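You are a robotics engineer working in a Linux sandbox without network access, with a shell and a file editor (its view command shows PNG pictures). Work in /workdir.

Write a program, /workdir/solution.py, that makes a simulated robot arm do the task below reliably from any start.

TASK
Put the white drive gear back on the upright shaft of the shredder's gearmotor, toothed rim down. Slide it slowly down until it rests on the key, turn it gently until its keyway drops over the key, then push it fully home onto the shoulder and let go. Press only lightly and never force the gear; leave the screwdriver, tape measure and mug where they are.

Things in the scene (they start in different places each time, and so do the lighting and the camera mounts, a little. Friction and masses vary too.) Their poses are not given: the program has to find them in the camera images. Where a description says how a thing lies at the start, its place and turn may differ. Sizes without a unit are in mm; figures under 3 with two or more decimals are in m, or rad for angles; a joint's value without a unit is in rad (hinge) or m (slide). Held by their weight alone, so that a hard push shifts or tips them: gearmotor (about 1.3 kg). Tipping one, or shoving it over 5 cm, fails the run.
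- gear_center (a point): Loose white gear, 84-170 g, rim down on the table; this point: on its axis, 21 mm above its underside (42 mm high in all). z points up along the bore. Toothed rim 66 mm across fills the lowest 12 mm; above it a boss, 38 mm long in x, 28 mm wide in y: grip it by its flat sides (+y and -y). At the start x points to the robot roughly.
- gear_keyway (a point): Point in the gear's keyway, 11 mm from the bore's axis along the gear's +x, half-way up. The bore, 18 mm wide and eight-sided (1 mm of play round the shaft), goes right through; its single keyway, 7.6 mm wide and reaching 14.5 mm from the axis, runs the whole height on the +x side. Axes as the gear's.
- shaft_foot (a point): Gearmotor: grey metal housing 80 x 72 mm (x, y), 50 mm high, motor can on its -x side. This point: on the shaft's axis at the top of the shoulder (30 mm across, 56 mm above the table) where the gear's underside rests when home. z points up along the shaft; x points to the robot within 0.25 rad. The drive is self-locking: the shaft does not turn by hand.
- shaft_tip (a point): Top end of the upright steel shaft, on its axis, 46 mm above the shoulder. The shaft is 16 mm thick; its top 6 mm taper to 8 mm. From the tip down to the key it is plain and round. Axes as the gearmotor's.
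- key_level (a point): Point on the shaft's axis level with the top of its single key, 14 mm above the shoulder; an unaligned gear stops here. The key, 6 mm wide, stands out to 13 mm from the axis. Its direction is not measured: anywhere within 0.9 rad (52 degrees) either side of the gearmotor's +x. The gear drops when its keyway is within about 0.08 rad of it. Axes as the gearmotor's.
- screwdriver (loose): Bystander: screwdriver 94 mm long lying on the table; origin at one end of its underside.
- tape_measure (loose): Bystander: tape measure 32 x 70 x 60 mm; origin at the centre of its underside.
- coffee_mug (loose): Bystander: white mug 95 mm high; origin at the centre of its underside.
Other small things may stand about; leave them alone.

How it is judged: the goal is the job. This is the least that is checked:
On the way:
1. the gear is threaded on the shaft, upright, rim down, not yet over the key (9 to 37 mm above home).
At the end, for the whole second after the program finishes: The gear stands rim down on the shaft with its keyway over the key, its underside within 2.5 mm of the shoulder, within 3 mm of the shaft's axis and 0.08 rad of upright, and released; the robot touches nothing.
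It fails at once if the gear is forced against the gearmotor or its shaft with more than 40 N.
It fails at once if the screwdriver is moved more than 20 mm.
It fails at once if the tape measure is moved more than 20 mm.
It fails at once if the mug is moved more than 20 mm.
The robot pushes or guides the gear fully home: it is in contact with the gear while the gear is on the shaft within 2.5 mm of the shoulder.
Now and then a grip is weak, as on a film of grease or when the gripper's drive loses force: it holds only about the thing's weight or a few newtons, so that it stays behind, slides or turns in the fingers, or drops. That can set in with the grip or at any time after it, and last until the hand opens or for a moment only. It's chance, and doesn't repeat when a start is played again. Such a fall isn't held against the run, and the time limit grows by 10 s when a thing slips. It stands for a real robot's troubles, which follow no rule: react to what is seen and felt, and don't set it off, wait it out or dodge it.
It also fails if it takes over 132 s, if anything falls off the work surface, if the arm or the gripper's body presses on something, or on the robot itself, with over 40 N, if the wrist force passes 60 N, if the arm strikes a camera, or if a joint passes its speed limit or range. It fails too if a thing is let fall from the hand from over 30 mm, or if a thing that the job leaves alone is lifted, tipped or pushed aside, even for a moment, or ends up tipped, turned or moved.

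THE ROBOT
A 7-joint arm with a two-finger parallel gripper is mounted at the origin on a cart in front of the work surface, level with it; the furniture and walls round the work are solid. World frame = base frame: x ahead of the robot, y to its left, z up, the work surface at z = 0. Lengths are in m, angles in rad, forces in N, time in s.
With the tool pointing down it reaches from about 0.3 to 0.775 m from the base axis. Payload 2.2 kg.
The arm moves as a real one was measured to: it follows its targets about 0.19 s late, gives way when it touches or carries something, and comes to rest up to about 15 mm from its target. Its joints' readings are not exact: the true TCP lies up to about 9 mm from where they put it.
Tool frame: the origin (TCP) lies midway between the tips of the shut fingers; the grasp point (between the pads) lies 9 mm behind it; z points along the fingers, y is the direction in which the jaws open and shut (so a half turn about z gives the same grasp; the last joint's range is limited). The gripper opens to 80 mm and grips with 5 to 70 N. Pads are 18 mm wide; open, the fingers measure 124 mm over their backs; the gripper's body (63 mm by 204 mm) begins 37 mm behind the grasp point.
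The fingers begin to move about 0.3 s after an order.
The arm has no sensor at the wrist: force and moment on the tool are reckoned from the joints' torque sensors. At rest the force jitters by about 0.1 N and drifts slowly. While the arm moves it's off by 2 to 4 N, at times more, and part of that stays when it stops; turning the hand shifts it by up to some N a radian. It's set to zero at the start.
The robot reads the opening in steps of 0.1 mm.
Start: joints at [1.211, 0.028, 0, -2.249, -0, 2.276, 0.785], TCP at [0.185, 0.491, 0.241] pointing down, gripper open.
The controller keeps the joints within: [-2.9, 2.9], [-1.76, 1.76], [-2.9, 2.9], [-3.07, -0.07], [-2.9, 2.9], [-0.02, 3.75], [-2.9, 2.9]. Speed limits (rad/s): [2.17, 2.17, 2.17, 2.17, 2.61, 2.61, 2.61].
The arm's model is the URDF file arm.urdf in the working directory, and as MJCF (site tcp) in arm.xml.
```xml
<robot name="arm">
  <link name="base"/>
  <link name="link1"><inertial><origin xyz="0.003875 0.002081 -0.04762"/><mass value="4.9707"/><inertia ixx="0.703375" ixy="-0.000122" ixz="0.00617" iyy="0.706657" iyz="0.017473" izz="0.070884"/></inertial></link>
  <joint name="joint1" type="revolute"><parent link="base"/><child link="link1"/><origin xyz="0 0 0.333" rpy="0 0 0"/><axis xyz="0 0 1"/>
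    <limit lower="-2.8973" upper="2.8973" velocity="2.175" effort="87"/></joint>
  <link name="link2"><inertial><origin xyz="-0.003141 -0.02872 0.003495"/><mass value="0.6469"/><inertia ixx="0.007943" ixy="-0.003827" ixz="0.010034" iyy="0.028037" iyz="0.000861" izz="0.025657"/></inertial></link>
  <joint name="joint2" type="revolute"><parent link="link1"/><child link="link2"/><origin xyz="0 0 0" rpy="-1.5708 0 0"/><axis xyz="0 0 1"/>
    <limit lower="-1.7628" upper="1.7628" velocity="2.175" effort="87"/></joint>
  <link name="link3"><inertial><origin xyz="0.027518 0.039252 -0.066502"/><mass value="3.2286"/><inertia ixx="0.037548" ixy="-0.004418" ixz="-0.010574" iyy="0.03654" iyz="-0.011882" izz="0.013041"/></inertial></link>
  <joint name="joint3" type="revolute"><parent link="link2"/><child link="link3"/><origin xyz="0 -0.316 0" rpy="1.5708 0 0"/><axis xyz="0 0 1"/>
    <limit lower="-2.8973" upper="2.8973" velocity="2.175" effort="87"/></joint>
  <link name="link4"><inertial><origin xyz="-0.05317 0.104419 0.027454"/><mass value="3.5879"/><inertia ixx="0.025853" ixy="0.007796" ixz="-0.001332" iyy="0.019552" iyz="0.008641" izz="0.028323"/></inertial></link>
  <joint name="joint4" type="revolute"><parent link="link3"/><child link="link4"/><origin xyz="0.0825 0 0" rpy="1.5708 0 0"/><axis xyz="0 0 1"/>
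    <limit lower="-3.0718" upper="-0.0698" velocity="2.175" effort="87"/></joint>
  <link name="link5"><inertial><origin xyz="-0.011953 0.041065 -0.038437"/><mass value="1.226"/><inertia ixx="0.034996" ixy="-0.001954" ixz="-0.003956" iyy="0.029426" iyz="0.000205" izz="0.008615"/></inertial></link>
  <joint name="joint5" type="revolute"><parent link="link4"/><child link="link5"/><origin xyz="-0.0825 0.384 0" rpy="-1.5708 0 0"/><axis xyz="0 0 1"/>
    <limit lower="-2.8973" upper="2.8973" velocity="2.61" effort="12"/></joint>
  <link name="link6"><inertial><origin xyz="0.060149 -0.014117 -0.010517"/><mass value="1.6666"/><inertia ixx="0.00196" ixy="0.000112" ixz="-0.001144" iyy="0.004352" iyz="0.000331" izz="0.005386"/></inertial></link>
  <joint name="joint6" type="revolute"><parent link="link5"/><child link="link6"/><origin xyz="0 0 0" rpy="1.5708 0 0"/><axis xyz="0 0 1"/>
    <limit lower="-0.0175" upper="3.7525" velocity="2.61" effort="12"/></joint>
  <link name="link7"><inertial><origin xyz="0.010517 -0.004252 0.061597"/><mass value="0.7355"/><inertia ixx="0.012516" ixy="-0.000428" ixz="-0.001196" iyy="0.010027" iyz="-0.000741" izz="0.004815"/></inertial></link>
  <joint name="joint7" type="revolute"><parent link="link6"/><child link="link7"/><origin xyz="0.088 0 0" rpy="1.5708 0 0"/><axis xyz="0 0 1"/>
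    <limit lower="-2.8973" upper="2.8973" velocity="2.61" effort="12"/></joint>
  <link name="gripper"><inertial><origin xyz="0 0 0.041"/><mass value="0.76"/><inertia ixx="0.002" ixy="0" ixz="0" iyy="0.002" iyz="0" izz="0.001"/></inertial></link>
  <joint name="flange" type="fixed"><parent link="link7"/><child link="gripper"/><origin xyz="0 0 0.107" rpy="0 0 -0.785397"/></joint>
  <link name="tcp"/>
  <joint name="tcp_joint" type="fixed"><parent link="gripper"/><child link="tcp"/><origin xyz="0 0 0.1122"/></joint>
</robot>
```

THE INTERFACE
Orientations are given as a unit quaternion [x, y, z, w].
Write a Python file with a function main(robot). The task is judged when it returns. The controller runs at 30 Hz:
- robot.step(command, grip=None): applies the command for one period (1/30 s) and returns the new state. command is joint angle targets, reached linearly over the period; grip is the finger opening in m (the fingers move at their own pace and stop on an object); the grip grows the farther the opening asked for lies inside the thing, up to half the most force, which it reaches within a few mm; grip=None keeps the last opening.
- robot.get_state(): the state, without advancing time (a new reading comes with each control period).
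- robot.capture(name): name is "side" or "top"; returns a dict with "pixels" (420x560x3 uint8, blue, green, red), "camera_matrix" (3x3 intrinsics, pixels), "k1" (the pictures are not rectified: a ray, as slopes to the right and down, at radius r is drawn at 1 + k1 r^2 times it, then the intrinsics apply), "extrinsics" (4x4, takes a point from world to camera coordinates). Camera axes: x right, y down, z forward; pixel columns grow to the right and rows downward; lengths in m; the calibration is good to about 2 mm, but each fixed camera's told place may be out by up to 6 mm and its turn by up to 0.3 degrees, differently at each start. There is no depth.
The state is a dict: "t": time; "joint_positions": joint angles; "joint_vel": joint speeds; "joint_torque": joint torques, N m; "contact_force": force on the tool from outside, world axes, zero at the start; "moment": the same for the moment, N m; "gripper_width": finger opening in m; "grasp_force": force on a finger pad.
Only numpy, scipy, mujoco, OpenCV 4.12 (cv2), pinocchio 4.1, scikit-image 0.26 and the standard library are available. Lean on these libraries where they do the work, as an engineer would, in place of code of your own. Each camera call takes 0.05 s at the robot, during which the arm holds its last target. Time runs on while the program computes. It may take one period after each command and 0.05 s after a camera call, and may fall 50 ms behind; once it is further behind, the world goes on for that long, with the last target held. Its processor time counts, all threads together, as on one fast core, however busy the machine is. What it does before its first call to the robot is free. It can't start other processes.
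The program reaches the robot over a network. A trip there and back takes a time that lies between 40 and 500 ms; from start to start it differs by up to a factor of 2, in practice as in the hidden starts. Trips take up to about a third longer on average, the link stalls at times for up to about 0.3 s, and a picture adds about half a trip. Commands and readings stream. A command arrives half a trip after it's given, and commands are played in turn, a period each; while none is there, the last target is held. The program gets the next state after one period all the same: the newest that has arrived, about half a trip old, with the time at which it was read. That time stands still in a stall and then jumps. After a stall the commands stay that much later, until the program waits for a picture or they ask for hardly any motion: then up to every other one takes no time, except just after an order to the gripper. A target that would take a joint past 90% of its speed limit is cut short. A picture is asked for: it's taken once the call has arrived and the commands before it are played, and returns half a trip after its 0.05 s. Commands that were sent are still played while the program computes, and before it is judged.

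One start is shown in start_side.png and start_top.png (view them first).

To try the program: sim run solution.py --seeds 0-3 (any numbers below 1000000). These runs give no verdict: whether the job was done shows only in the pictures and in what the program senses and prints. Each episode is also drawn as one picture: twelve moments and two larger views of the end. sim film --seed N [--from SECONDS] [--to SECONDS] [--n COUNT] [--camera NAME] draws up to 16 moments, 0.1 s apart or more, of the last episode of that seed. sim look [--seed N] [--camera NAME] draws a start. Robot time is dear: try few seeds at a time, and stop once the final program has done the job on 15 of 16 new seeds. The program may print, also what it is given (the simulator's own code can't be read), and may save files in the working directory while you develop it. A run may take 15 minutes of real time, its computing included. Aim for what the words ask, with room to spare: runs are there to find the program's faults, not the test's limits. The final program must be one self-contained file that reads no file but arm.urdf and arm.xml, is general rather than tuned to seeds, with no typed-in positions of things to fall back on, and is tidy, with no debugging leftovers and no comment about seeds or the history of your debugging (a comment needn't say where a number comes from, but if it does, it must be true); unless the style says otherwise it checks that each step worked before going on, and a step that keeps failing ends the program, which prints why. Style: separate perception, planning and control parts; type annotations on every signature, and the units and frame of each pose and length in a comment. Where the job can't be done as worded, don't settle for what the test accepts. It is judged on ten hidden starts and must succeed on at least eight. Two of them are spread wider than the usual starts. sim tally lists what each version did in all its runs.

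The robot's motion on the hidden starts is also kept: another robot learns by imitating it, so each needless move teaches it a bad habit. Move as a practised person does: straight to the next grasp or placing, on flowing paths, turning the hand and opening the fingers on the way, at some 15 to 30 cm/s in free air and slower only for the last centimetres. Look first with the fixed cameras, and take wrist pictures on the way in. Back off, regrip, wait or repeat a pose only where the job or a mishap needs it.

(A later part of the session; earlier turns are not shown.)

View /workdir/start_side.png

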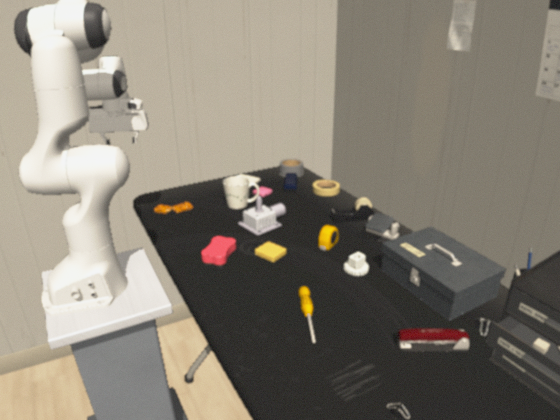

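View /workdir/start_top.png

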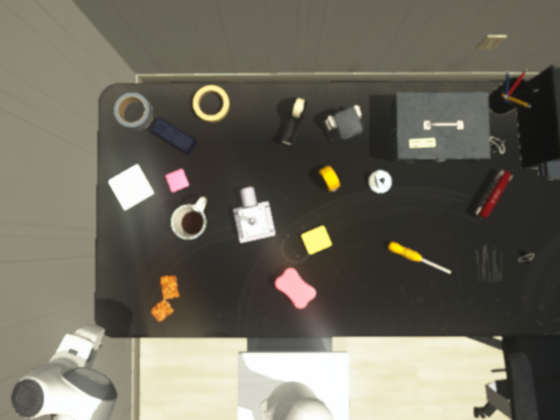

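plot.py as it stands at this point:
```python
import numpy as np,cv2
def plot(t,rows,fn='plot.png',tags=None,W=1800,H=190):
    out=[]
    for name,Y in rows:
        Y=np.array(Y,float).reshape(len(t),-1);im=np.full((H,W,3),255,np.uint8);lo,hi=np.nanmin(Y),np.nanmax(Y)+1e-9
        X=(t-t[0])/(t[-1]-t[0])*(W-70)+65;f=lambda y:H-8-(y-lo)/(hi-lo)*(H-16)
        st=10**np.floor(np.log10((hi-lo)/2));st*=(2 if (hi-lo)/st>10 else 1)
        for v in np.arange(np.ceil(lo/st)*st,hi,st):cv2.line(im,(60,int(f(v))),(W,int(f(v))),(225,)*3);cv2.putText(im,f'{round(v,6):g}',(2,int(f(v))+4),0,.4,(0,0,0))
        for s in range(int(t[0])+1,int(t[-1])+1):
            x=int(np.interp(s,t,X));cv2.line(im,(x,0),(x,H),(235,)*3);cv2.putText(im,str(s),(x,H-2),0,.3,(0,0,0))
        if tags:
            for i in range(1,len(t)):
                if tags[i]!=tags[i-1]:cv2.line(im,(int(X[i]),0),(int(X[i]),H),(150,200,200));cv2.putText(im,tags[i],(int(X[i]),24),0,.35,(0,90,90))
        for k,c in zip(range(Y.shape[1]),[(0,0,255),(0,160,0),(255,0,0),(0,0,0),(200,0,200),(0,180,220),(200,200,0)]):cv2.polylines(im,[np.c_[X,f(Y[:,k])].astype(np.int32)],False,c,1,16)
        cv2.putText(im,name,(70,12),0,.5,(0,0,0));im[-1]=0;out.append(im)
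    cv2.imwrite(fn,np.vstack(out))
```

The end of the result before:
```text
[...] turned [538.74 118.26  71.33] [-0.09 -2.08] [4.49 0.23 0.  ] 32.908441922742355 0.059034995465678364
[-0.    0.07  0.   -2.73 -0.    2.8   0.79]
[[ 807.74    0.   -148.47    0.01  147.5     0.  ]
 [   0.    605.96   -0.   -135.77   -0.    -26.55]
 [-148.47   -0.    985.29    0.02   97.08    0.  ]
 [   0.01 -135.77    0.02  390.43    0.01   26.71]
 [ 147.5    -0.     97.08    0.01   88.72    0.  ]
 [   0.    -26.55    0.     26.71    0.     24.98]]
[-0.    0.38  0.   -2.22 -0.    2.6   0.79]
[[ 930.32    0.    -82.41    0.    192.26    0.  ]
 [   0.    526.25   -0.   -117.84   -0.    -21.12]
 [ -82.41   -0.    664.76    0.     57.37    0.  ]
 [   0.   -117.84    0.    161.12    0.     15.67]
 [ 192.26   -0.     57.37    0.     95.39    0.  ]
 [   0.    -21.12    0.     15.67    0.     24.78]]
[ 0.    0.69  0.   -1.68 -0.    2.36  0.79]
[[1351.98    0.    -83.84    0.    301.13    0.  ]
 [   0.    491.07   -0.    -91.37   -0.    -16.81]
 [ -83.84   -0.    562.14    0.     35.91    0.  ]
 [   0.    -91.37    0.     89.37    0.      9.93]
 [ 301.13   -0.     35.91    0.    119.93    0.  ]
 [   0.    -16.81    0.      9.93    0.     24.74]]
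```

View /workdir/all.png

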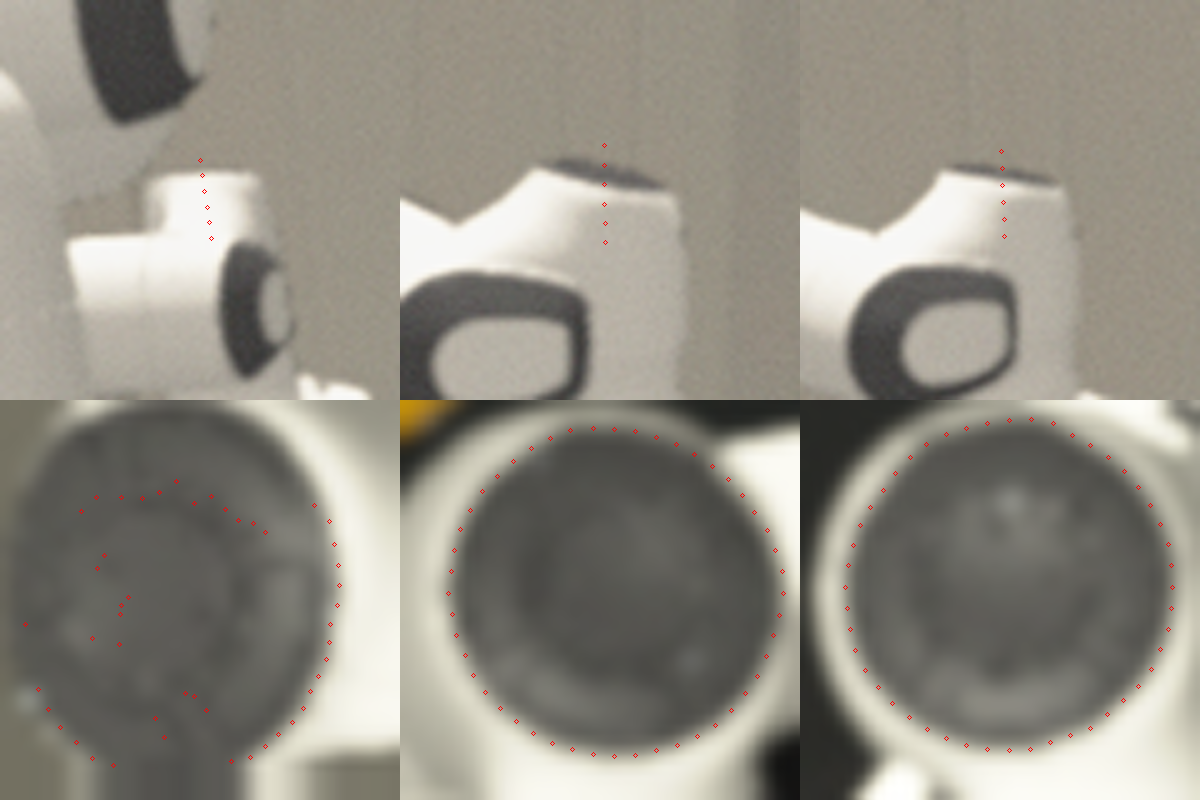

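```bash
cd /workdir; cat > solution.py <<'E'
"""Put the drive gear back on the gearmotor's keyed shaft.

Parts: perception (model fits to the two fixed cameras, fused in a Kalman filter), planning
(hand poses and paths), control (a friction-compensated arm, guarded moves) and the job.

Units are m, rad, N and s unless a comment says otherwise. "World" is the robot's base frame.
A *pose* is [x, y, z, yaw] in the world frame, upright. A hand pose is that of the TCP as the
joint readings give it, fingers down, yaw being the direction of the tool's x axis.
"""
from __future__ import annotations

from collections import deque
from dataclasses import dataclass
from typing import Any, Callable, Iterator

import cv2
import mujoco
import numpy as np
from scipy.ndimage import map_coordinates
from scipy.optimize import least_squares
from scipy.spatial.transform import Rotation

Array = np.ndarray
Face = tuple[str, Array]  # shade's name; corners (n, 3) in m, anticlockwise seen from outside

cv2.setNumThreads(1)

DT = 1 / 30  # s, control period
UP = np.array([0.0, 0.0, 1.0, 0.0])  # unit rise of a pose, world frame

# Heights above the table, m.
HOME_Z = 0.056  # shoulder: the gear's underside when home
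KEY_Z = HOME_Z + 0.014  # top of the key
TIP_Z = HOME_Z + 0.046  # top of the shaft
KEY_RANGE = 0.9  # rad, the key lies within this of the gearmotor's +x


class JobError(Exception):
    """The job can't go on; the message says why."""


class Mishap(Exception):
    """A step did not work; the job looks at the scene and picks up from there."""


def wrap(angle: float, centre: float = 0.0, period: float = 2 * np.pi) -> float:
    """The equivalent of an angle (rad) that lies nearest to centre."""
    return centre + (angle - centre + period / 2) % period - period / 2


def yaw_matrix(yaw: float) -> Array:
    """Rotation by yaw (rad) about the world's z axis."""
    c, s = np.cos(yaw), np.sin(yaw)
    return np.array([[c, -s, 0.0], [s, c, 0.0], [0.0, 0.0, 1.0]])


# ======================================================================================
# Kinematics
# ======================================================================================
class Kinematics:
    """The arm's nominal model. Joint angles in rad, positions in m, world frame."""

    FLANGE = 0.1122  # m, flange behind the TCP
    MOVING = [0, 1, 3, 4, 5, 6]  # joint 3 keeps its angle, so the elbow stays up

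    def __init__(self) -> None:
        self.model = mujoco.MjModel.from_xml_path("arm.xml")
        self.data = mujoco.MjData(self.model)

    def tool(self, q: Array) -> tuple[Array, Array]:
        """Position of the TCP and rotation from the tool frame to the world."""
        self.data.qpos[:] = q
        mujoco.mj_kinematics(self.model, self.data)
        return self.data.site_xpos[0].copy(), self.data.site_xmat[0].reshape(3, 3).copy()

    def pose(self, q: Array) -> Array:
        """Hand pose, its yaw unwrapped to follow the joints."""
        position, rotation = self.tool(q)
        yaw = np.arctan2(rotation[1, 0], rotation[0, 0])
        return np.r_[position, wrap(yaw, q[0] + np.pi / 4 - q[6])]

    def wrist_point(self, q: Array, point: Array) -> Array:
        """World position of a point given in the frame of link 6."""
        self.tool(q)
        link = self.data.body("link6")
        return link.xpos + link.xmat.reshape(3, 3) @ point

    def jacobian(self, q: Array, behind: float = 0.0) -> Array:
        """World Jacobian (6, 7) of the point on the tool's axis this far behind the TCP."""
        position, rotation = self.tool(q)
        mujoco.mj_comPos(self.model, self.data)
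        jac = np.zeros((6, 7))
        mujoco.mj_jac(self.model, self.data, jac[:3], jac[3:],
                      position - behind * rotation[:, 2], self.model.body("gripper").id)
        return jac

    def gravity(self, q: Array) -> Array:
        """Joint torques (N m) that carry the arm's own weight."""
        self.data.qpos[:] = q
        mujoco.mj_forward(self.model, self.data)
        return self.data.qfrc_bias.copy()

    def inverse(self, pose: Array, seed: Array, rounds: int = 2) -> Array:
        """Joint angles for a hand pose, by Newton steps from nearby angles."""
        q = seed.copy()
        wanted = yaw_matrix(pose[3]) * [1, -1, -1]
        for _ in range(rounds):
            position, rotation = self.tool(q)
            error = np.r_[pose[:3] - position, Rotation.from_matrix(wanted @ rotation.T).as_rotvec()]
            q[self.MOVING] += np.clip(np.linalg.solve(self.jacobian(q)[:, self.MOVING], error), -0.4, 0.4)
        return q


# ======================================================================================
# Perception: pictures and part models
# ======================================================================================
GAMMA = 1.6  # pixel values raised to this power blur about linearly
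BLUR = {"top": 0.88, "side": 1.0}  # px, sigma of each camera's blur
OVERSAMPLE = 6
CAP_CENTRE = np.array([0.088, 0.064, 0.0])  # m, link 6 frame: dark round cap on top of the wrist
CAP_RADIUS = 0.033  # m


class Picture:
    """One camera picture with its told calibration."""

    def __init__(self, name: str, shot: dict[str, Any]) -> None:
        self.name = name
        self.pixels = shot["pixels"]
        self.light = ((np.arange(256, dtype=np.float32) / 255) ** GAMMA)[self.pixels]
        self.focal = np.diag(shot["camera_matrix"])[:2]  # px
        self.centre = shot["camera_matrix"][:2, 2]  # px
        self.k1 = shot["k1"]
        self.rotation = shot["extrinsics"][:3, :3]  # world to camera
        self.eye = -self.rotation.T @ shot["extrinsics"][:3, 3]  # m, world

    def project(self, points: Array) -> Array:
        """Pixels (column, row) of world points (m)."""
        local = (points - self.eye) @ self.rotation.T
        slope = local[..., :2] / local[..., 2:]
        return slope * (1 + self.k1 * (slope**2).sum(-1, keepdims=True)) * self.focal + self.centre

    def metres_per_pixel(self, point: Array) -> Array:
        """(3, 2) world shifts, across the line of sight, that move a point's image by one pixel."""
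        slopes = (self.project(point + 1e-4 * np.eye(3)) - self.project(point)) / 1e-4
        return np.linalg.pinv(slopes.T)


def rectangle(half_x: float, half_y: float, x: float = 0.0, y: float = 0.0) -> Array:
    """Outline (m) of a rectangle centred on (x, y)."""
    return np.array([[1, 1], [-1, 1], [-1, -1], [1, -1]]) * [half_x, half_y] + [x, y]


def circle(radius: float, count: int) -> Array:
    """Outline (m) of a regular polygon."""
    angles = np.arange(count) * 2 * np.pi / count
    return radius * np.c_[np.cos(angles), np.sin(angles)]


def flat(name: str, outline: Array, z: float) -> Face:
    """A face that looks up, at height z (m)."""
    return name, np.c_[outline, np.full(len(outline), z)]


def prism(name: str, outline: Array, low: float, high: float, shades: int = 4) -> list[Face]:
    """Walls, in so many shades, and top of an upright prism between two heights (m)."""
    count = len(outline)
    bottom, top = flat(name, outline, low)[1], flat(name, outline, high)[1]
    walls = [(f"{name}{i * shades // count}", np.array([bottom[i - 1], bottom[i], top[i], top[i - 1]]))
             for i in range(count)]
    return walls + [(name, top)]


def gear_faces() -> list[Face]:
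    """The gear in drawing order; origin at the centre of its underside, keyway on +x."""
    rim = circle(0.0325, 24)
    faces = prism("teeth", rim, 0.0, 0.012, 8)[:-1]
    faces += [flat(f"rim{i}", np.vstack([[0, 0], np.roll(rim, -3 * i, 0)[:4]]), 0.012) for i in range(8)]
    faces += prism("boss", rectangle(0.019, 0.014), 0.012, 0.042)
    return faces + [flat("bore", circle(0.009, 8), 0.042),
                    flat("bore", rectangle(0.004, 0.0035, x=0.0105), 0.042)]


def motor_faces() -> list[Face]:
    """The gearmotor in drawing order; origin on the table under its shaft, can on -x."""
    faces = prism("plate", rectangle(0.050, 0.052), 0.0, 0.005)
    faces += [flat(f"ledge{side}", rectangle(0.050, 0.008, y=side * 0.044), 0.005) for side in (-1, 1)]
    can = prism("can", circle(0.020, 16), -0.095, -0.040, 8)
    faces += [(name, corners[:, [2, 0, 1]] + [0, 0, 0.027]) for name, corners in can]
    faces += prism("housing", rectangle(0.040, 0.036), 0.005, 0.050)
    faces += prism("shoulder", circle(0.015, 12), 0.050, HOME_Z, 1)
    return faces + prism("shaft", circle(0.008, 12), HOME_Z, TIP_Z - 0.003)


def hand_faces() -> list[Face]:
    """Generous outline of the hand that holds the gear, in the gear's frame; pixels to leave out."""
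    boxes = [prism("", rectangle(0.015, 0.011, y=side * 0.024), 0.016, 0.070) for side in (-1, 1)]
    boxes.append(prism("", rectangle(0.036, 0.106), 0.060, 0.120))
    return [("hidden", corners) for box in boxes for _, corners in box]


def placed(faces: list[Face], pose: Array) -> list[Face]:
    """Faces moved from their own frame to a pose."""
    rotation = yaw_matrix(pose[3])
    return [(name, corners @ rotation.T + pose[:3]) for name, corners in faces]


@dataclass(frozen=True)
class Shape:
    """A part's model and the height (m) of the point on its axis that a picture pins down."""

    faces: list[Face]
    anchor_z: float

    def anchor(self, origin: Array) -> Array:
        """World position (m) of that point, given the model's origin."""
        return origin[:3] + [0.0, 0.0, self.anchor_z]


GEAR = Shape(gear_faces(), 0.015)
HELD_GEAR = Shape(GEAR.faces + hand_faces(), 0.015)
MOTOR = Shape(motor_faces(), 0.035)


@dataclass
class Sighting:
    """A model fitted to one picture."""

    pixel: Array  # px, image of the shape's anchor
    yaw: float  # rad, world
    misfit: float  # robust mean square of the residuals; 0 is a perfect match
    outline: float  # correlation of the picture with the model's silhouette


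class Sketch:
    """A blurred drawing of a shape: how much of each pixel each of its shades covers.

    The shades' colours are left free and solved for, so that light and shadow don't matter.
    """

    NOISE = 0.05  # residuals of light beyond this count as outliers

    def __init__(self, picture: Picture, shape: Shape, pose: Array, backdrop: Picture | None) -> None:
        self.picture = picture
        self.shape = shape
        self.backdrop = backdrop
        self.names = {name: i + 1 for i, name in enumerate(dict(shape.faces))}
        seen = [face for face in shape.faces if face[0] != "hidden"]
        pixels = picture.project(np.vstack([corners for _, corners in placed(seen, pose)]))
        self.corner = pixels.min(0).astype(int) - 6  # px
        self.size = pixels.max(0).astype(int) + 8 - self.corner  # px
        self.cover = self.draw(pose)
        body = 1 - self.cover[..., 0]
        self.mask = cv2.dilate(body, np.ones((3, 3))) > 0.05
        if "hidden" in self.names:
            self.mask &= self.cover[..., self.names["hidden"]] < 0.1
        self.rows, self.columns = np.nonzero(self.mask)
        self.body = body[self.mask]

    def draw(self, pose: Array) -> Array:
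        """Coverage (rows, columns, shades) with the shape at a pose; shade 0 is the background."""
        width, height = self.size
        labels = np.zeros((height * OVERSAMPLE, width * OVERSAMPLE), np.uint8)
        corners = np.vstack([c for _, c in self.shape.faces]) @ yaw_matrix(pose[3]).T + pose[:3]
        fine = (self.picture.project(corners) - self.corner + 0.5) * OVERSAMPLE - 0.5
        ends = np.cumsum([len(c) for _, c in self.shape.faces])
        for (name, _), polygon in zip(self.shape.faces, np.split(np.rint(fine * 16).astype(np.int32), ends)):
            if cv2.contourArea(polygon, oriented=True) < 0:
                cv2.fillConvexPoly(labels, polygon, self.names[name], shift=4)
        count = len(self.names) + 1
        cell = np.add.outer(np.arange(labels.shape[0]) // OVERSAMPLE * width,
                            np.arange(labels.shape[1]) // OVERSAMPLE)
        cover = np.bincount((cell * count + labels).ravel(), minlength=height * width * count)
        cover = cover.reshape(height, width, count).astype(np.float32) / OVERSAMPLE**2
        return cv2.GaussianBlur(cover, (0, 0), BLUR[self.picture.name])

    def sample(self, picture: Picture, shift: Array) -> Array:
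        """Light (pixels, 3) under the drawing when it is shifted by whole pixels."""
        column, row = self.corner + shift
        height, width = picture.light.shape[:2]
        return picture.light[np.clip(self.rows + row, 0, height - 1), np.clip(self.columns + column, 0, width - 1)]

    def paint(self, shift: Array) -> tuple[Array, Array, Array, Array]:
        """Best colours (shades, 3), background (pixels, 3), residuals (pixels, 3) and pixel weights."""
        light = self.sample(self.picture, shift)
        cover = self.cover[self.mask].astype(float)
        around = cover[:, 0] > 0.8
        if self.backdrop is None:
            behind = np.broadcast_to(np.median(light[around], axis=0), light.shape)
        else:
            behind = self.sample(self.backdrop, shift)
            behind = behind * np.median(light[around] / (behind[around] + 1e-3))
        typical = np.median(light[self.body > 0.8], axis=0)
        basis, target = cover[:, 1:], light - cover[:, :1] * behind - self.body[:, None] * typical
        weights = np.ones(len(light))
        for _ in range(2):
            weighted = basis.T * weights
            tints = np.linalg.solve(weighted @ basis + 0.1 * np.eye(basis.shape[1]), weighted @ target)
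            residuals = target - basis @ tints
            weights = 1 / (1 + (residuals**2).mean(1) / self.NOISE**2)
        return tints + typical, behind, residuals, weights

    def misfit(self, shift: Array) -> float:
        """Robust mean square of the residuals with the drawing shifted by whole pixels."""
        return float(-np.log(self.paint(shift)[3]).mean())

    def outline(self, shift: Array) -> float:
        """Correlation of the picture's whiteness with the silhouette."""
        white = self.sample(self.picture, shift).min(1)
        white = np.minimum(white, np.percentile(white[self.body > 0.8], 30))
        return float(np.corrcoef(white + 1e-9 * self.body, self.body)[0, 1])

    def best_shift(self, reach: int) -> tuple[float, Array]:
        """Lowest misfit among the shifts (px) up to reach, and that shift; coarse, then fine."""
        def lowest(centre: Array, offsets: range) -> tuple[float, Array]:
            shifts = [centre + (u, v) for u in offsets for v in offsets]
            return min(((self.misfit(s), s) for s in shifts), key=lambda pair: pair[0])

        return lowest(lowest(np.zeros(2, int), range(-reach, reach + 1, 2))[1], range(-1, 2))


def fit_shape(picture: Picture, shape: Shape, guess: Array, reach: int = 0, turn: bool = False,
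              backdrop: Picture | None = None) -> Sighting:
    """Fit a shape's place in a picture, and its yaw if turn is set, starting from a guessed pose.

    reach (px) is how far to search first; backdrop shows the scene without the shape.
    """
    pose = guess.copy()
    per_pixel = picture.metres_per_pixel(shape.anchor(pose))
    unshifted = np.zeros(2, int)
    if reach:
        pose[:3] += per_pixel @ Sketch(picture, shape, pose, backdrop).best_shift(reach)[1]
    for _ in range(10):
        sketch = Sketch(picture, shape, pose, backdrop)
        colours, behind, residuals, weights = sketch.paint(unshifted)
        changes = [-np.gradient(sketch.cover, axis=axis) for axis in (1, 0)]
        if turn:
            changes.append((sketch.draw(pose + [0, 0, 0, 0.08]) - sketch.cover) / 0.08)
        slopes = np.stack([c[sketch.mask][:, 1:] @ colours + c[sketch.mask][:, :1] * behind for c in changes], -1)
        root = np.sqrt(weights)[:, None]
        basis = sketch.cover[sketch.mask][:, 1:] * root
        slopes = (slopes * root[..., None]).reshape(len(root), -1)
        slopes -= basis @ np.linalg.solve(basis.T @ basis + 0.1 * np.eye(basis.shape[1]), basis.T @ slopes)
        step = np.linalg.lstsq(slopes.reshape(-1, len(changes)), (residuals * root).ravel(), rcond=None)[0]
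        pose[:3] += per_pixel @ np.clip(step[:2], -1, 1)
        pose[3] += np.clip(step[2], -0.15, 0.15) if turn else 0.0
        if np.all(np.abs(step) < np.array([0.03, 0.03, 0.008])[:len(step)]):
            break
    return Sighting(picture.project(shape.anchor(pose)), float(pose[3]),
                    sketch.misfit(unshifted), sketch.outline(unshifted))


def search_table(top: Picture, stencil: Callable[[Array, Array], Array], radius: float,
                 yaws: Array) -> Iterator[Array]:
    """Poses on the table where the view from above best matches a stencil, best first.

    stencil(x, y) is the part's whiteness at points (m) of its own frame within radius, else nan.
    """
    cell = 0.003  # m
    xs, ys = np.arange(0.17, 0.88, cell), np.arange(-0.56, 0.56, cell)  # m, world: the arm's reach
    grid = np.stack(np.meshgrid(xs, ys, [0.015], indexing="ij"), -1)[:, :, 0]
    plan = cv2.remap(top.pixels.min(2), top.project(grid).astype(np.float32), None, cv2.INTER_LINEAR)
    half = int(radius / cell)
    x, y = np.mgrid[-half:half + 1, -half:half + 1] * cell
    scores = []
    for yaw in yaws:
        template = stencil(x * np.cos(yaw) + y * np.sin(yaw), y * np.cos(yaw) - x * np.sin(yaw))
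        known = np.isfinite(template).astype(np.float32)
        template = cv2.GaussianBlur(np.nan_to_num(template).astype(np.float32), (0, 0), 0.8)
        template = known * (template - (template * known).sum() / known.sum())
        mean, square, product = (cv2.filter2D(image, -1, kernel) for image, kernel in (
            (plan.astype(np.float32), known / known.sum()), (plan.astype(np.float32) ** 2, known / known.sum()),
            (plan.astype(np.float32), template)))
        scores.append(product / np.sqrt((square - mean**2 + 400) * known.sum() * (template**2).sum()))
    score, best_yaw = np.max(scores, 0), np.argmax(scores, 0)
    for _ in range(4):
        i, j = np.unravel_index(score.argmax(), score.shape)
        if score[i, j] < 0.5:
            return
        yield np.array([xs[i], ys[j], 0.0, yaws[best_yaw[i, j]]])
        cv2.circle(score, (int(j), int(i)), int(0.04 / cell), 0.0, -1)


def gear_stencil(x: Array, y: Array) -> Array:
    """The gear from above (x, y in m): a white disc with a dark bore on a dark table."""
    r = np.hypot(x, y)
    return np.where(r < 0.043, (r > 0.008) & (r < 0.033), np.nan)


def motor_stencil(x: Array, y: Array) -> Array:
    """The gearmotor from above (x, y in m): a bright plate and can on a dark table."""
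    body = (abs(x) < 0.051) & (abs(y) < 0.053) | (abs(x + 0.070) < 0.026) & (abs(y) < 0.020)
    return np.where((abs(x + 0.022) < 0.086) & (abs(y) < 0.065), body, np.nan)


def find_motor(top: Picture, side: Picture) -> tuple[Sighting, Sighting]:
    """The gearmotor as seen from above and from the side."""
    for guess in search_table(top, motor_stencil, 0.125, np.pi + np.linspace(-0.6, 0.6, 7)):
        above = fit_shape(top, MOTOR, guess, turn=True)
        aside = fit_shape(side, MOTOR, np.r_[guess[:3], above.yaw], reach=6)
        if above.outline > 0.7 and aside.outline > 0.6:
            return above, aside
    raise JobError("the gearmotor is not to be seen")


def find_gear(top: Picture, side: Picture, likely_yaw: float) -> tuple[Sighting, Sighting] | None:
    """The gear standing on the table, as seen from above and from the side."""
    for guess in search_table(top, gear_stencil, 0.045, np.array([likely_yaw])):
        aside = fit_gear_from_side(side, guess, reach=6)
        above = fit_shape(top, GEAR, np.r_[guess[:3], aside.yaw])
        if above.outline > 0.7 and aside.outline > 0.85:
            return above, aside
    return None


def fit_gear_from_side(side: Picture, guess: Array, reach: int) -> Sighting:
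    """Fit a free-standing gear of unknown yaw; of the boss's two like yaws, the one nearer the guess."""
    pose = guess.copy()
    pose[:3] += side.metres_per_pixel(GEAR.anchor(pose)) @ Sketch(side, GEAR, pose, None).best_shift(reach)[1]
    turned = [pose + [0, 0, 0, turn] for turn in np.arange(-4, 4) * np.pi / 8]
    pose = min(turned, key=lambda p: Sketch(side, GEAR, p, None).best_shift(0)[0])
    sighting = fit_shape(side, GEAR, pose, turn=True)
    sighting.yaw = wrap(sighting.yaw, guess[3], np.pi)
    return sighting


def find_cap(top: Picture, expected: Array) -> Array | None:
    """Pixel of the centre of the wrist's cap, expected near a world point (m)."""
    grey = top.pixels.mean(2)
    centre = top.project(expected)
    radius = CAP_RADIUS / np.linalg.norm(top.metres_per_pixel(expected)[:, 0])  # px
    rays = circle(1.0, 48)
    for slack in (7.0, 3.0, 2.0):
        along = centre + rays[:, None] * np.arange(radius - slack, radius + slack, 0.1)[:, None]
        profiles = map_coordinates(cv2.GaussianBlur(grey, (0, 0), 0.6), along[..., ::-1].transpose(2, 0, 1), order=1)
        rise = (profiles[:, 10:] - profiles[:, :-10]).argmax(1) + 5
        edge = along[np.arange(len(rays)), rise]
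        fit = least_squares(lambda c: np.linalg.norm(edge - c[:2], axis=1) - c[2], np.r_[centre, radius],
                            loss="cauchy", f_scale=0.3)
        centre = fit.x[:2]
    return centre if np.median(np.abs(fit.fun)) < 0.35 and abs(fit.x[2] - radius) < 1.0 else None


# ======================================================================================
# Perception: fusing the sightings
# ======================================================================================
class Scene:
    """Kalman filter over the parts' places and the errors of the cameras and joint readings."""

    CAMERA = {"top": slice(0, 6), "side": slice(6, 12)}  # shift (m) and turn (rad), world
    JOINTS = slice(12, 19)  # rad, true less read angles
    MOTOR = slice(19, 21)  # m, world x and y of the shaft
    GEAR = slice(21, 24)  # m, world: centre of the loose gear's underside
    HOLD = slice(24, 26)  # m, tool x and z of that centre while the gear is held

    def __init__(self, kinematics: Kinematics) -> None:
        self.kinematics = kinematics
        self.mean = np.zeros(26)
        self.covariance = np.diag(np.r_[([0.003] * 3 + [0.0025] * 3) * 2, [0.0035] * 7, [0.1] * 7] ** 2)
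        self.motor_yaw = np.pi  # rad, world
        self.gear_yaw = np.pi  # rad, world, while the gear is loose

    def reset(self, part: slice, mean: Array, sigma: Array) -> None:
        """Forget what is known of a part of the state."""
        self.mean[part] = mean
        self.covariance[part, :] = self.covariance[:, part] = 0.0
        self.loosen(part, sigma)

    def loosen(self, part: slice, sigma: Array) -> None:
        """Allow that a part of the state has changed by about sigma."""
        self.covariance[part, part] += np.diag(np.square(sigma))

    def update(self, predict: Callable[[Array], Array], measured: Array, sigma: float | Array,
               gate: float = np.inf) -> bool:
        """Take in a measurement, unless it lies more than gate standard deviations off."""
        mean = self.mean
        for _ in range(2):
            expected = predict(mean)
            slopes = np.array([predict(mean + nudge) - expected for nudge in 1e-6 * np.eye(len(mean))]).T / 1e-6
            surprise = measured - expected - slopes @ (self.mean - mean)
            spread = slopes @ self.covariance @ slopes.T + np.eye(len(measured)) * np.square(sigma)
            gain = self.covariance @ slopes.T @ np.linalg.inv(spread)
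            mean = self.mean + gain @ surprise
        if surprise @ np.linalg.solve(spread, surprise) > gate**2:
            return False
        self.mean, self.covariance = mean, self.covariance - gain @ spread @ gain.T
        return True

    def apparent(self, picture: Picture, point: Array, state: Array) -> Array:
        """Where a world point (m) seems to be if the camera's told calibration is believed."""
        error = state[self.CAMERA[picture.name]]
        ray = point - picture.eye - error[:3]
        return picture.eye + ray + np.cross(error[3:], ray)

    def observe(self, picture: Picture, locate: Callable[[Array], Array], pixel: Array, sigma: float,
                gate: float = np.inf) -> bool:
        """Take in that the world point locate(state) is seen at a pixel, good to sigma (px)."""
        return self.update(lambda s: picture.project(self.apparent(picture, locate(s), s)), pixel, sigma, gate)

    def motor(self, state: Array) -> Array:
        """World point (m) on the table under the shaft."""
        return np.r_[state[self.MOTOR], 0.0]

    def held(self, q: Array, state: Array) -> Array:
        """World position (m) of the centre of the held gear's underside at joint readings q."""
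        position, rotation = self.kinematics.tool(q + state[self.JOINTS])
        return position + rotation[:, [0, 2]] @ state[self.HOLD]

    def see_start(self, top: Picture, side: Picture) -> None:
        """Find the gearmotor and the gear."""
        above, aside = find_motor(top, side)
        self.motor_yaw = above.yaw
        self.mean[self.MOTOR] = self.mean[self.GEAR][:2] = top.eye[:2]
        self.loosen(self.MOTOR, np.ones(2))
        self.observe(top, lambda s: MOTOR.anchor(self.motor(s)), above.pixel, 0.25)
        self.observe(side, lambda s: MOTOR.anchor(self.motor(s)), aside.pixel, 0.3, gate=5)
        if not self.see_gear_on_table(top, side):
            raise JobError("the gear is not to be seen")

    def see_gear_on_table(self, top: Picture, side: Picture) -> bool:
        """Search the whole table for the gear."""
        found = find_gear(top, side, self.gear_yaw)
        if found is None:
            return False
        above, aside = found
        self.gear_yaw = aside.yaw
        self.reset(self.GEAR, np.r_[top.eye[:2], 0.0], np.array([1.0, 1.0, 1e-4]))
        self.observe(top, lambda s: GEAR.anchor(s[self.GEAR]), above.pixel, 0.15)
        self.observe(side, lambda s: GEAR.anchor(s[self.GEAR]), aside.pixel, 0.3, gate=5)
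        return True

    def see_wrist(self, top: Picture, q: Array) -> bool:
        """Tie the joint readings q to the top camera by the wrist's cap."""
        def cap(state: Array) -> Array:
            return self.kinematics.wrist_point(q + state[self.JOINTS], CAP_CENTRE)

        pixel = find_cap(top, self.apparent(top, cap(self.mean), self.mean))
        return pixel is not None and self.observe(top, cap, pixel, 0.25, gate=5)

    def take_hold(self, q: Array) -> None:
        """The fingers have closed at joint readings q: they centre the gear along the tool's y only."""
        along = self.kinematics.tool(q)[1][:, [0, 2]]
        self.reset(self.HOLD, np.zeros(2), np.full(2, 0.1))
        self.update(lambda s: (self.held(q, s) - s[self.GEAR]) @ along, np.zeros(2), np.array([6e-4, 3e-4]))

    def see_held_gear(self, side: Picture, backdrop: Picture, q: Array) -> Sighting:
        """Measure the held gear from the side."""
        def anchor(state: Array) -> Array:
            return GEAR.anchor(self.held(q, state))

        guess = np.r_[self.apparent(side, self.held(q, self.mean), self.mean), self.kinematics.pose(q)[3] + np.pi]
        sighting = fit_shape(side, HELD_GEAR, guess, reach=4, backdrop=backdrop)
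        if not self.observe(side, anchor, sighting.pixel, 0.35, gate=3.5):
            self.loosen(self.HOLD, np.array([0.002, 0.010]))
            self.observe(side, anchor, sighting.pixel, 0.35, gate=3.5)
        return sighting


# ======================================================================================
# Planning
# ======================================================================================
GRIP_HEIGHT = 0.022  # m, fingertips above the gear's underside
HOVER_Z = TIP_Z + 0.016  # m, world: the gear's underside for the last look
CARRY_Z = TIP_Z + 0.035  # m, world: the gear's underside on the way
CRUISE = 0.28  # m/s
TURN_RATE = 1.2  # rad/s
INNER_RADIUS = 0.38  # m, paths keep this far from the base's axis


def ease(u: Array) -> Array:
    """Smooth step from 0 to 1 as u goes from 0 to 1; its top slope is 1.5."""
    u = np.clip(u, 0.0, 1.0)
    return u * u * (3 - 2 * u)


def glide(time: Array, duration: float, ramp: float = 0.6) -> Array:
    """Progress from 0 to 1 at a steady speed, with smooth ramps (s) at both ends."""
    fine = np.linspace(0.0, duration, 200)
    ramp = min(ramp, duration / 2)
    progress = np.cumsum(ease(fine / ramp) * ease((duration - fine) / ramp))
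    return np.interp(time, fine, progress / progress[-1])


def travel_time(distance: float, speed: float) -> float:
    """Duration (s) of a glide over a distance that stays below a speed."""
    return max(distance / speed + 0.6, 1.2) if distance / speed > 0.6 else 1.2 * np.sqrt(distance / speed / 0.6) + 0.1


def plan_arc(start: Array, goal: Array, level: float) -> Array:
    """Hand poses, one a period: up to a level (m, world z), across and down, the three blended.

    A start above the level sinks to it on the way across.
    """
    level = max(level, goal[2])
    rise, drop = max(level - start[2], 0.0), level - goal[2]
    chord = goal[:2] - start[:2]
    t_rise, t_drop = travel_time(rise, 0.22), travel_time(drop, 0.16)
    t_across = max(travel_time(np.linalg.norm(chord), CRUISE), travel_time(abs(goal[3] - start[3]), TURN_RATE))
    begin_across = 0.55 * t_rise
    begin_drop = max(begin_across + t_across - 0.45 * t_drop, t_rise)
    time = np.arange(DT, begin_drop + t_drop + DT, DT)
    across = glide(time - begin_across, t_across)
    path = start + np.outer(across, goal - start)
    path[:, 2] = (start[2] + rise * glide(time, t_rise) - max(start[2] - level, 0.0) * across
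                  - drop * glide(time - begin_drop, t_drop))
    radius = np.linalg.norm(path[:, :2], axis=1)
    bulge = max(min(INNER_RADIUS, radius[0], radius[-1]) - radius.min(), 0.0)
    path[:, :2] *= (1 + bulge * 4 * across * (1 - across) / radius)[:, None]
    return path


def plan_line(start: Array, goal: Array, speed: float) -> Array:
    """Hand poses, one a period, on a straight line at up to a speed (m/s)."""
    duration = travel_time(np.linalg.norm(goal[:3] - start[:3]), speed)
    return start + np.outer(glide(np.arange(DT, duration + DT, DT), duration), goal - start)


def hand_pose_for(locate: Callable[[Array], Array], target: Array, yaw: float, kinematics: Kinematics,
                  seed: Array) -> Array:
    """The hand pose with this yaw that brings the world point locate(joint readings) to target (m)."""
    pose = np.r_[target, yaw]
    return pose + np.r_[target - locate(kinematics.inverse(pose, seed, rounds=15)), 0.0]


def plan_grasp(scene: Scene, seed: Array) -> Array:
    """Hand pose with the fingers on either side of the loose gear's boss."""
    target = scene.mean[Scene.GEAR] + [0.0, 0.0, GRIP_HEIGHT]
    middle = np.arctan2(target[1], target[0]) + np.pi / 4  # rad, hand yaw with joint 7 in mid-range
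    yaw = np.clip(wrap(scene.gear_yaw - np.pi, middle), middle - 2.8, middle + 2.8)
    return hand_pose_for(lambda q: scene.kinematics.tool(q + scene.mean[Scene.JOINTS])[0],
                         target, yaw, scene.kinematics, seed)


def plan_over_shaft(scene: Scene, height: float, yaw: float, seed: Array) -> Array:
    """Hand pose with this yaw that has the held gear's underside on the shaft's axis at a height (m)."""
    return hand_pose_for(lambda q: scene.held(q, scene.mean), np.r_[scene.mean[Scene.MOTOR], height],
                         yaw, scene.kinematics, seed)


# ======================================================================================
# Control
# ======================================================================================
OPEN = 0.060  # m, finger openings
FIRM = 0.024
GENTLE = 0.0265


class Arm:
    """Streams hand poses to the compliant arm, offsetting its targets against friction and sag."""

    JOINT_STIFFNESS = np.diag([40.0, 30.0, 50.0, 25.0, 35.0, 25.0, 10.0])  # N m/rad
    FLANGE_STIFFNESS = np.diag([400.0] * 3 + [15.0] * 3)  # N/m and N m/rad
    FRICTION = np.array([0.75, 1.05, 0.0, 0.65, 0.0, 0.72, 0.3])  # N m; joints 3 and 5 stand still
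    SAG = np.array([0.0, 0.042, 0.0, 0.031, 0.0, 0.0, 0.0])  # share of the weight's torque left uncarried

    def __init__(self, robot: Any, kinematics: Kinematics) -> None:
        self.robot = robot
        self.kinematics = kinematics
        self.state = robot.get_state()
        self.q_wanted = self.q.copy()
        self.wanted = self.pose  # hand pose last asked for
        self.sliding = np.zeros(7)  # -1 to 1, the way each joint last moved
        self.grip: float | None = None  # m, opening asked for
        self.holding = False
        self.history: deque[tuple[float, float, float]] = deque(maxlen=60)  # time, TCP z, force z

    @property
    def q(self) -> Array:
        """Joint readings, rad."""
        return np.asarray(self.state["joint_positions"])

    @property
    def pose(self) -> Array:
        """Hand pose by the joint readings."""
        return self.kinematics.pose(self.q)

    def compliance(self) -> Array:
        """(7, 7) joint deflection per torque, rad/(N m)."""
        jac = self.kinematics.jacobian(self.q_wanted, Kinematics.FLANGE)
        return np.linalg.inv(self.JOINT_STIFFNESS + jac.T @ self.FLANGE_STIFFNESS @ jac)

    def give(self, force: float) -> float:
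        """How far (m) below a blocked hand its target must lie for it to press with a force (N)."""
        row = self.kinematics.jacobian(self.q_wanted)[2]
        return force * row @ self.compliance() @ row

    def step(self, pose: Array) -> None:
        """Ask for a hand pose for one period."""
        q = self.kinematics.inverse(pose, self.q_wanted)
        self.sliding = np.clip(self.sliding + (q - self.q_wanted) / 0.001, -1.0, 1.0)
        self.q_wanted, self.wanted = q, pose.copy()
        torque = self.FRICTION * self.sliding + self.SAG * self.kinematics.gravity(q)
        limits = self.kinematics.model.jnt_range
        target = np.clip(q + self.compliance() @ torque, limits[:, 0] + 0.03, limits[:, 1] - 0.03)
        self.state = self.robot.step(target, self.grip)
        self.history.append((self.state["t"], self.pose[2], self.state["contact_force"][2]))
        if self.holding and self.state["gripper_width"] < 0.0268:
            self.holding = False
            raise Mishap("the gear slipped out of the fingers")

    def follow(self, path: Array) -> None:
        """Play hand poses, one a period."""
        for pose in path:
            self.step(pose)

    def wait_for(self, condition: Callable[[], bool], timeout: float) -> bool:
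        """Hold the pose until the condition is met or the timeout (s) has passed."""
        for _ in range(int(timeout / DT)):
            if condition():
                return True
            self.step(self.wanted)
        return condition()

    def look(self, camera: str) -> Picture:
        """Take a picture and the joint readings that go with it."""
        picture = Picture(camera, self.robot.capture(camera))
        self.state = self.robot.get_state()
        return picture

    def recent(self, span: float) -> Array:
        """Rows of time (s), TCP z (m, world) and upward force (N) over the last span (s)."""
        rows = np.array(self.history)
        return rows[rows[:, 0] >= rows[-1, 0] - span]

    def force(self) -> float:
        """Upward force reading (N), smoothed."""
        return float(self.recent(0.12)[:, 2].mean())


def main(robot: Any) -> None:
    pass
E
cat > tp.py <<'E'
import os;os.environ['OMP_NUM_THREADS']='1'
from solution import *
import pickle,glob,time
np.set_printoptions(precision=2,suppress=True,linewidth=170)
for f in sorted(glob.glob('data/g*.pkl')):
  d=pickle.load(open(f,'rb'))
  for k in(0,2):
    top,side=Picture('top',d[k][1]),Picture('side',d[k+1][1])
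    t=time.process_time();m=find_motor(top,side);t1=time.process_time();g=find_gear(top,side,np.pi);t2=time.process_time()
    print(f,round(t1-t,2),round(t2-t1,2),*[f'{s.pixel} {s.yaw-np.pi:.3f} {s.misfit:.2f} {s.outline:.2f} |' for s in m+g])
E
python tp.py
```

```text
data/g0_30958.pkl 0.14 0.08 [245.34 209.68] 0.031 0.53 0.93 | [263.67 209.35] 0.031 0.46 0.87 | [318.14 197.59] 0.283 0.65 0.93 | [303.89 241.37] 0.283 0.40 0.92 |
data/g0_30958.pkl 0.14 0.08 [245.34 209.68] 0.031 0.53 0.93 | [263.67 209.35] 0.031 0.46 0.87 | [318.13 197.59] 0.283 0.65 0.93 | [303.89 241.39] 0.283 0.40 0.92 |
data/g1_41138.pkl 0.13 0.09 [240.84 178.52] -0.201 0.68 0.85 | [286.05 210.19] -0.201 0.54 0.90 | [373.58 190.05] -0.067 0.42 0.92 | [341.48 274.29] -0.067 0.50 0.94 |
data/g1_41138.pkl 0.13 0.08 [240.84 178.52] -0.201 0.68 0.85 | [286.06 210.19] -0.201 0.54 0.90 | [373.57 190.04] -0.064 0.42 0.92 | [341.47 274.3 ] -0.064 0.51 0.94 |
data/g2_29607.pkl 0.14 0.08 [233.57 238.53] 0.221 0.64 0.95 | [236.35 208.61] 0.221 0.51 0.87 | [349.94 189.6 ] -0.062 0.54 0.90 | [328.1  252.43] -0.062 0.33 0.94 |
data/g2_29607.pkl 0.14 0.08 [233.58 238.53] 0.220 0.64 0.95 | [236.34 208.6 ] 0.220 0.51 0.87 | [349.96 189.6 ] -0.062 0.53 0.90 | [328.09 252.43] -0.062 0.34 0.94 |
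data/g3_36076.pkl 0.14 0.09 [259.87 181.18] -0.240 0.65 0.91 | [292.86 208.3 ] -0.240 0.51 0.93 | [334.25 245.42] -0.212 0.55 0.93 | [275.94 257.39] -0.212 0.57 0.93 |
data/g3_36076.pkl 0.14 0.08 [259.87 181.18] -0.240 0.64 0.91 | [292.88 208.31] -0.240 0.51 0.93 | [334.24 245.42] -0.187 0.55 0.93 | [275.92 257.41] -0.187 0.58 0.93 |
```

```bash
cd /workdir; python - <<'E'
s=open('solution.py').read()
s=s[:s.index('def main(')]+'''# ======================================================================================
# The job
# ======================================================================================
PRESS = 7.0  # N, the force that the gear is pressed down with
YIELD_RATE = 1.0  # 1/s, how fast the hand's target follows where the shaft leads it


class Job:
    """The steps of the job, each checked, and what to do when one fails."""

    def __init__(self, robot: Any, kinematics: Kinematics) -> None:
        self.scene = Scene(kinematics)
        self.arm = Arm(robot, kinematics)
        top = self.arm.look("top")
        before = self.arm.state["t"]
        self.backdrop = self.arm.look("side")
        self.delay = self.arm.state["t"] - before  # s, about the time from a reading to the reaction to it
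        self.scene.see_start(top, self.backdrop)
        self.tare = 0.0  # N, upward force reading with nothing touched

    def say(self, text: str) -> None:
        """Print a line with the time."""
        print(f"{self.arm.state['t']:5.1f} s  {text}")

    def level(self) -> float:
        """Height (m, world) of the held gear's underside."""
        return float(self.scene.held(self.arm.q, self.scene.mean)[2])

    def axis(self, pose: Array) -> Array:
        """Where (m, world x and y) a hand pose puts the held gear's axis."""
        return pose[:2] + self.scene.mean[Scene.HOLD][0] * np.array([np.cos(pose[3]), np.sin(pose[3])])

    def grasp(self) -> None:
        """Go to the loose gear and grip its boss, looking at the wrist while the fingers close."""
        arm = self.arm
        goal = plan_grasp(self.scene, arm.q_wanted)
        arm.grip = OPEN
        arm.follow(plan_arc(arm.wanted, goal, CARRY_Z + GRIP_HEIGHT))
        arm.grip = FIRM
        arm.follow(np.tile(goal, (9, 1)))
        self.scene.see_wrist(arm.look("top"), arm.q)
        if not arm.wait_for(lambda: arm.state["grasp_force"] > 12 and 0.027 < arm.state["gripper_width"] < 0.0295, 1.5):
            raise Mishap("no firm grip on the boss")
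        self.scene.take_hold(arm.q)
        arm.holding = True

    def thread(self) -> None:
        arm, scene = self.arm, self.scene
        yaw = scene.motor_yaw - np.pi + KEY_RANGE
        hover = plan_over_shaft(scene, HOVER_Z, yaw, arm.q_wanted)
        arm.follow(plan_arc(arm.wanted, hover, hover[2] + CARRY_Z - HOVER_Z))
        arm.follow(np.tile(hover, (6, 1)))
        print(scene.see_wrist(arm.look("top"), arm.q))
        print(scene.see_held_gear(arm.look("side"), self.backdrop, arm.q))
        self.tare = arm.state["contact_force"][2]
        miss = scene.mean[Scene.MOTOR] - scene.held(arm.q, scene.mean)[:2]
        self.say(f"miss {miss*1e3} hold {scene.mean[Scene.HOLD]*1e3} level {self.level()}")
        self.slide_down(miss)
        self.say(f"level {self.level()} miss {(scene.mean[Scene.MOTOR] - scene.held(arm.q, scene.mean)[:2])*1e3}")

    def slide_down(self, sideways: Array) -> None:
        """Lower the gear until it rests, shifting it sideways (m, world) at first.

        The descent slows as the load nears PRESS; on the shaft the hand yields sideways.
        """
        arm = self.arm
        pose = arm.wanted.copy()
        for tick in range(int(12 / DT)):
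            time, level, load = tick * DT, self.level(), arm.force() - self.tare
            recent = arm.recent(0.35)
            if time > self.delay + 0.5 and load > PRESS / 2 and np.ptp(recent[:, 1]) < 0.0005:
                return
            if level < HOME_Z - 0.015:
                break
            pose[2] -= 0.018 * ease(time / 0.3) * np.clip(1 - load / PRESS, -0.3, 1.0) * DT
            pose[:2] += sideways * (ease((time + DT) / 0.5) - ease(time / 0.5))
            if level < TIP_Z - 0.009:
                pose[:2] += YIELD_RATE * DT * (arm.pose[:2] - pose[:2])
            arm.step(pose)
        raise Mishap("the gear did not come to rest on the shaft")

    def turn_to_key(self, end: float) -> bool:
        """Turn the gear on the key towards a hand yaw (rad), pressing lightly, until it drops."""
        arm = self.arm
        pose = arm.wanted.copy()
        axis, rest = self.axis(pose), arm.pose[2]
        way = np.sign(end - pose[3])
        rate = np.clip(0.15 / (self.delay + 0.1), 0.17, 0.3)
        twist = arm.state["moment"][2]
        arm.grip = GENTLE
        for tick in range(int((abs(end - pose[3]) / rate + self.delay + 0.6) / DT)):
            twist += DT * (arm.state["moment"][2] - twist)
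            if arm.pose[2] < rest - 0.0015 or way * (twist - arm.state["moment"][2]) > 0.3:
                arm.wanted[3] = arm.pose[3] + way * 0.06
                return True
            pose[3] += way * min(rate * ease(tick * DT / 0.3) * DT, abs(end - pose[3]))
            pose[2] += 3 * DT * (rest - arm.give(PRESS * 0.8) - pose[2])
            axis += YIELD_RATE * DT * (self.axis(arm.pose) - axis)
            pose[:2] += axis - self.axis(pose)
            arm.step(pose)
        return False

    def let_go(self) -> None:
        arm = self.arm
        arm.holding = False
        arm.grip = OPEN
        arm.follow(plan_line(arm.wanted, np.r_[arm.wanted[:2], arm.pose[2], arm.wanted[3]], 0.05))
        if not arm.wait_for(lambda: arm.state["gripper_width"] > 0.034, 2.0):
            raise JobError("the fingers don't open")
        arm.follow(plan_line(arm.wanted, arm.wanted + 0.09 * UP, 0.2))

    def run(self) -> None:
        self.grasp()
        self.thread()
        if abs(self.level() - KEY_Z) < 0.007:
            print(self.turn_to_key(self.scene.motor_yaw - np.pi - KEY_RANGE - 0.1))
            self.say(f"key at {self.arm.pose[3] - self.scene.motor_yaw + np.pi}")
            self.slide_down(np.zeros(2))
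        self.say(f"level {self.level()}")
        self.let_go()
        self.arm.look("side")


def main(robot: Any) -> None:
    """Do the job, or print why it could not be done."""
    try:
        Job(robot, Kinematics()).run()
    except (JobError, Mishap) as error:
        print(f"Stopped: {error}")
'''
open('solution.py','w').write(s)
E
cat > mkdev.py <<'E'
import sys
open('dev.py','w').write(open('solution.py').read()+'''
import pickle,sys
_main=main
FAULT=%r
class Spy:
    def __init__(s,r):s.r=r;s.log=[];s.pics=[];s.job=None
    def get_state(s):return s.r.get_state()
    def find(s):
        f=sys._getframe(2);names=[]
        while f:
            o=f.f_locals.get('self')
            if isinstance(o,Job):s.job=o;names.append(f.f_code.co_name)
            f=f.f_back
        return names[0] if names else ''
    def step(s,c,grip=None):
        tag=s.find()
        if FAULT and eval(FAULT):grip=0.04
        st=s.r.step(c,grip);s.log.append(dict(st,cmd=np.array(c),grip=grip,tag=tag,want=s.job.arm.wanted.copy(),qw=s.job.arm.q_wanted.copy(),mean=s.job.scene.mean.copy()));return st
    def capture(s,n):
        c=s.r.capture(n);s.pics.append((s.find(),n,c,s.r.get_state(),len(s.log)));return c
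def main(robot):
    np.set_printoptions(precision=2,suppress=True)
    s=Spy(robot)
    try:_main(s)
    finally:
        k=int(abs(s.pics[0][2]['extrinsics'][0,3])*1e6);print('LOG',k);pickle.dump((s.log,s.pics),open(f'data/r{k}.pkl','wb'))
'''%(sys.argv[1] if len(sys.argv)>1 else ''))
E
cat > show.py <<'E'
import sys,pickle;from solution import *;from plot import plot
k=Kinematics()
log,pics=pickle.load(open(f'data/r{sys.argv[1]}.pkl','rb'))
if len(sys.argv)>2:log=[l for l in log if float(sys.argv[2])<l['t']<float(sys.argv[3])]
A=lambda k:np.array([l[k] for l in log]);t=A('t');Q=A('joint_positions');X=np.array([k.pose(q) for q in Q]);W=A('want')
sc=Scene(k);H=np.array([sc.held(l['joint_positions'],l['mean'])-sc.motor(l['mean']) for l in log]);tilt=np.array([k.tool(q)[1][:2,2] for q in Q])
plot(t,[('meas-want mm',np.clip((X-W)[:,:3]*1e3,-15,15)),('gear-shaft mm',np.clip(H[:,:2]*1e3,-8,8)),('level',np.clip(H[:,2]*1e3,45,150)),('yaw',np.c_[X[:,3],W[:,3]]),('tilt',np.clip(tilt,-.04,.04)),('F',A('contact_force')),('Mz',A('moment')[:,2]),('w,gf',np.c_[np.clip(A('gripper_width')*1e3,0,40),A('grasp_force')])],tags=list(A('tag')))
r=[]
for tag,n,c,s,i in pics[2:]:
    if n=='side':
        p=Picture(n,c);u,v=p.project(k.pose(s['joint_positions'])[:3]-[0,0,.04]);im=cv2.resize(cv2.getRectSubPix(p.pixels,(90,90),(int(u)+.5,int(v)+.5)),(450,450),interpolation=cv2.INTER_CUBIC);cv2.putText(im,tag,(5,20),0,.6,(0,255,0));r.append(im)
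if r:cv2.imwrite('all.png',np.hstack(r))
E
python mkdev.py; sim run dev.py --seeds 0
```

```text
seed 0: ran (22.22 s, 0.26 s of it while the program computed)
  peaks (forces smoothed over 0.04 s; joint_speed as a share of its limit): {'wrist_N': 9.03, 'joint_speed': 0.35}
  printed:
    True
    Sighting(pixel=array([289.04, 184.26]), yaw=3.8008620048660235, misfit=0.15390096531908243, outline=0.639699111971251)
     10.5 s  miss [ 3.14 -2.38] hold [-1.69 21.91] level 0.11396146269357388
     14.1 s  level 0.07165698103757036 miss [-1.16  5.47]
    True
     16.5 s  key at 0.5882157322194019
     17.9 s  level 0.057956832705881076
    LOG 36076
seed 0 drawn, picture: /workdir/pics/film_6_0.png
1 run
```

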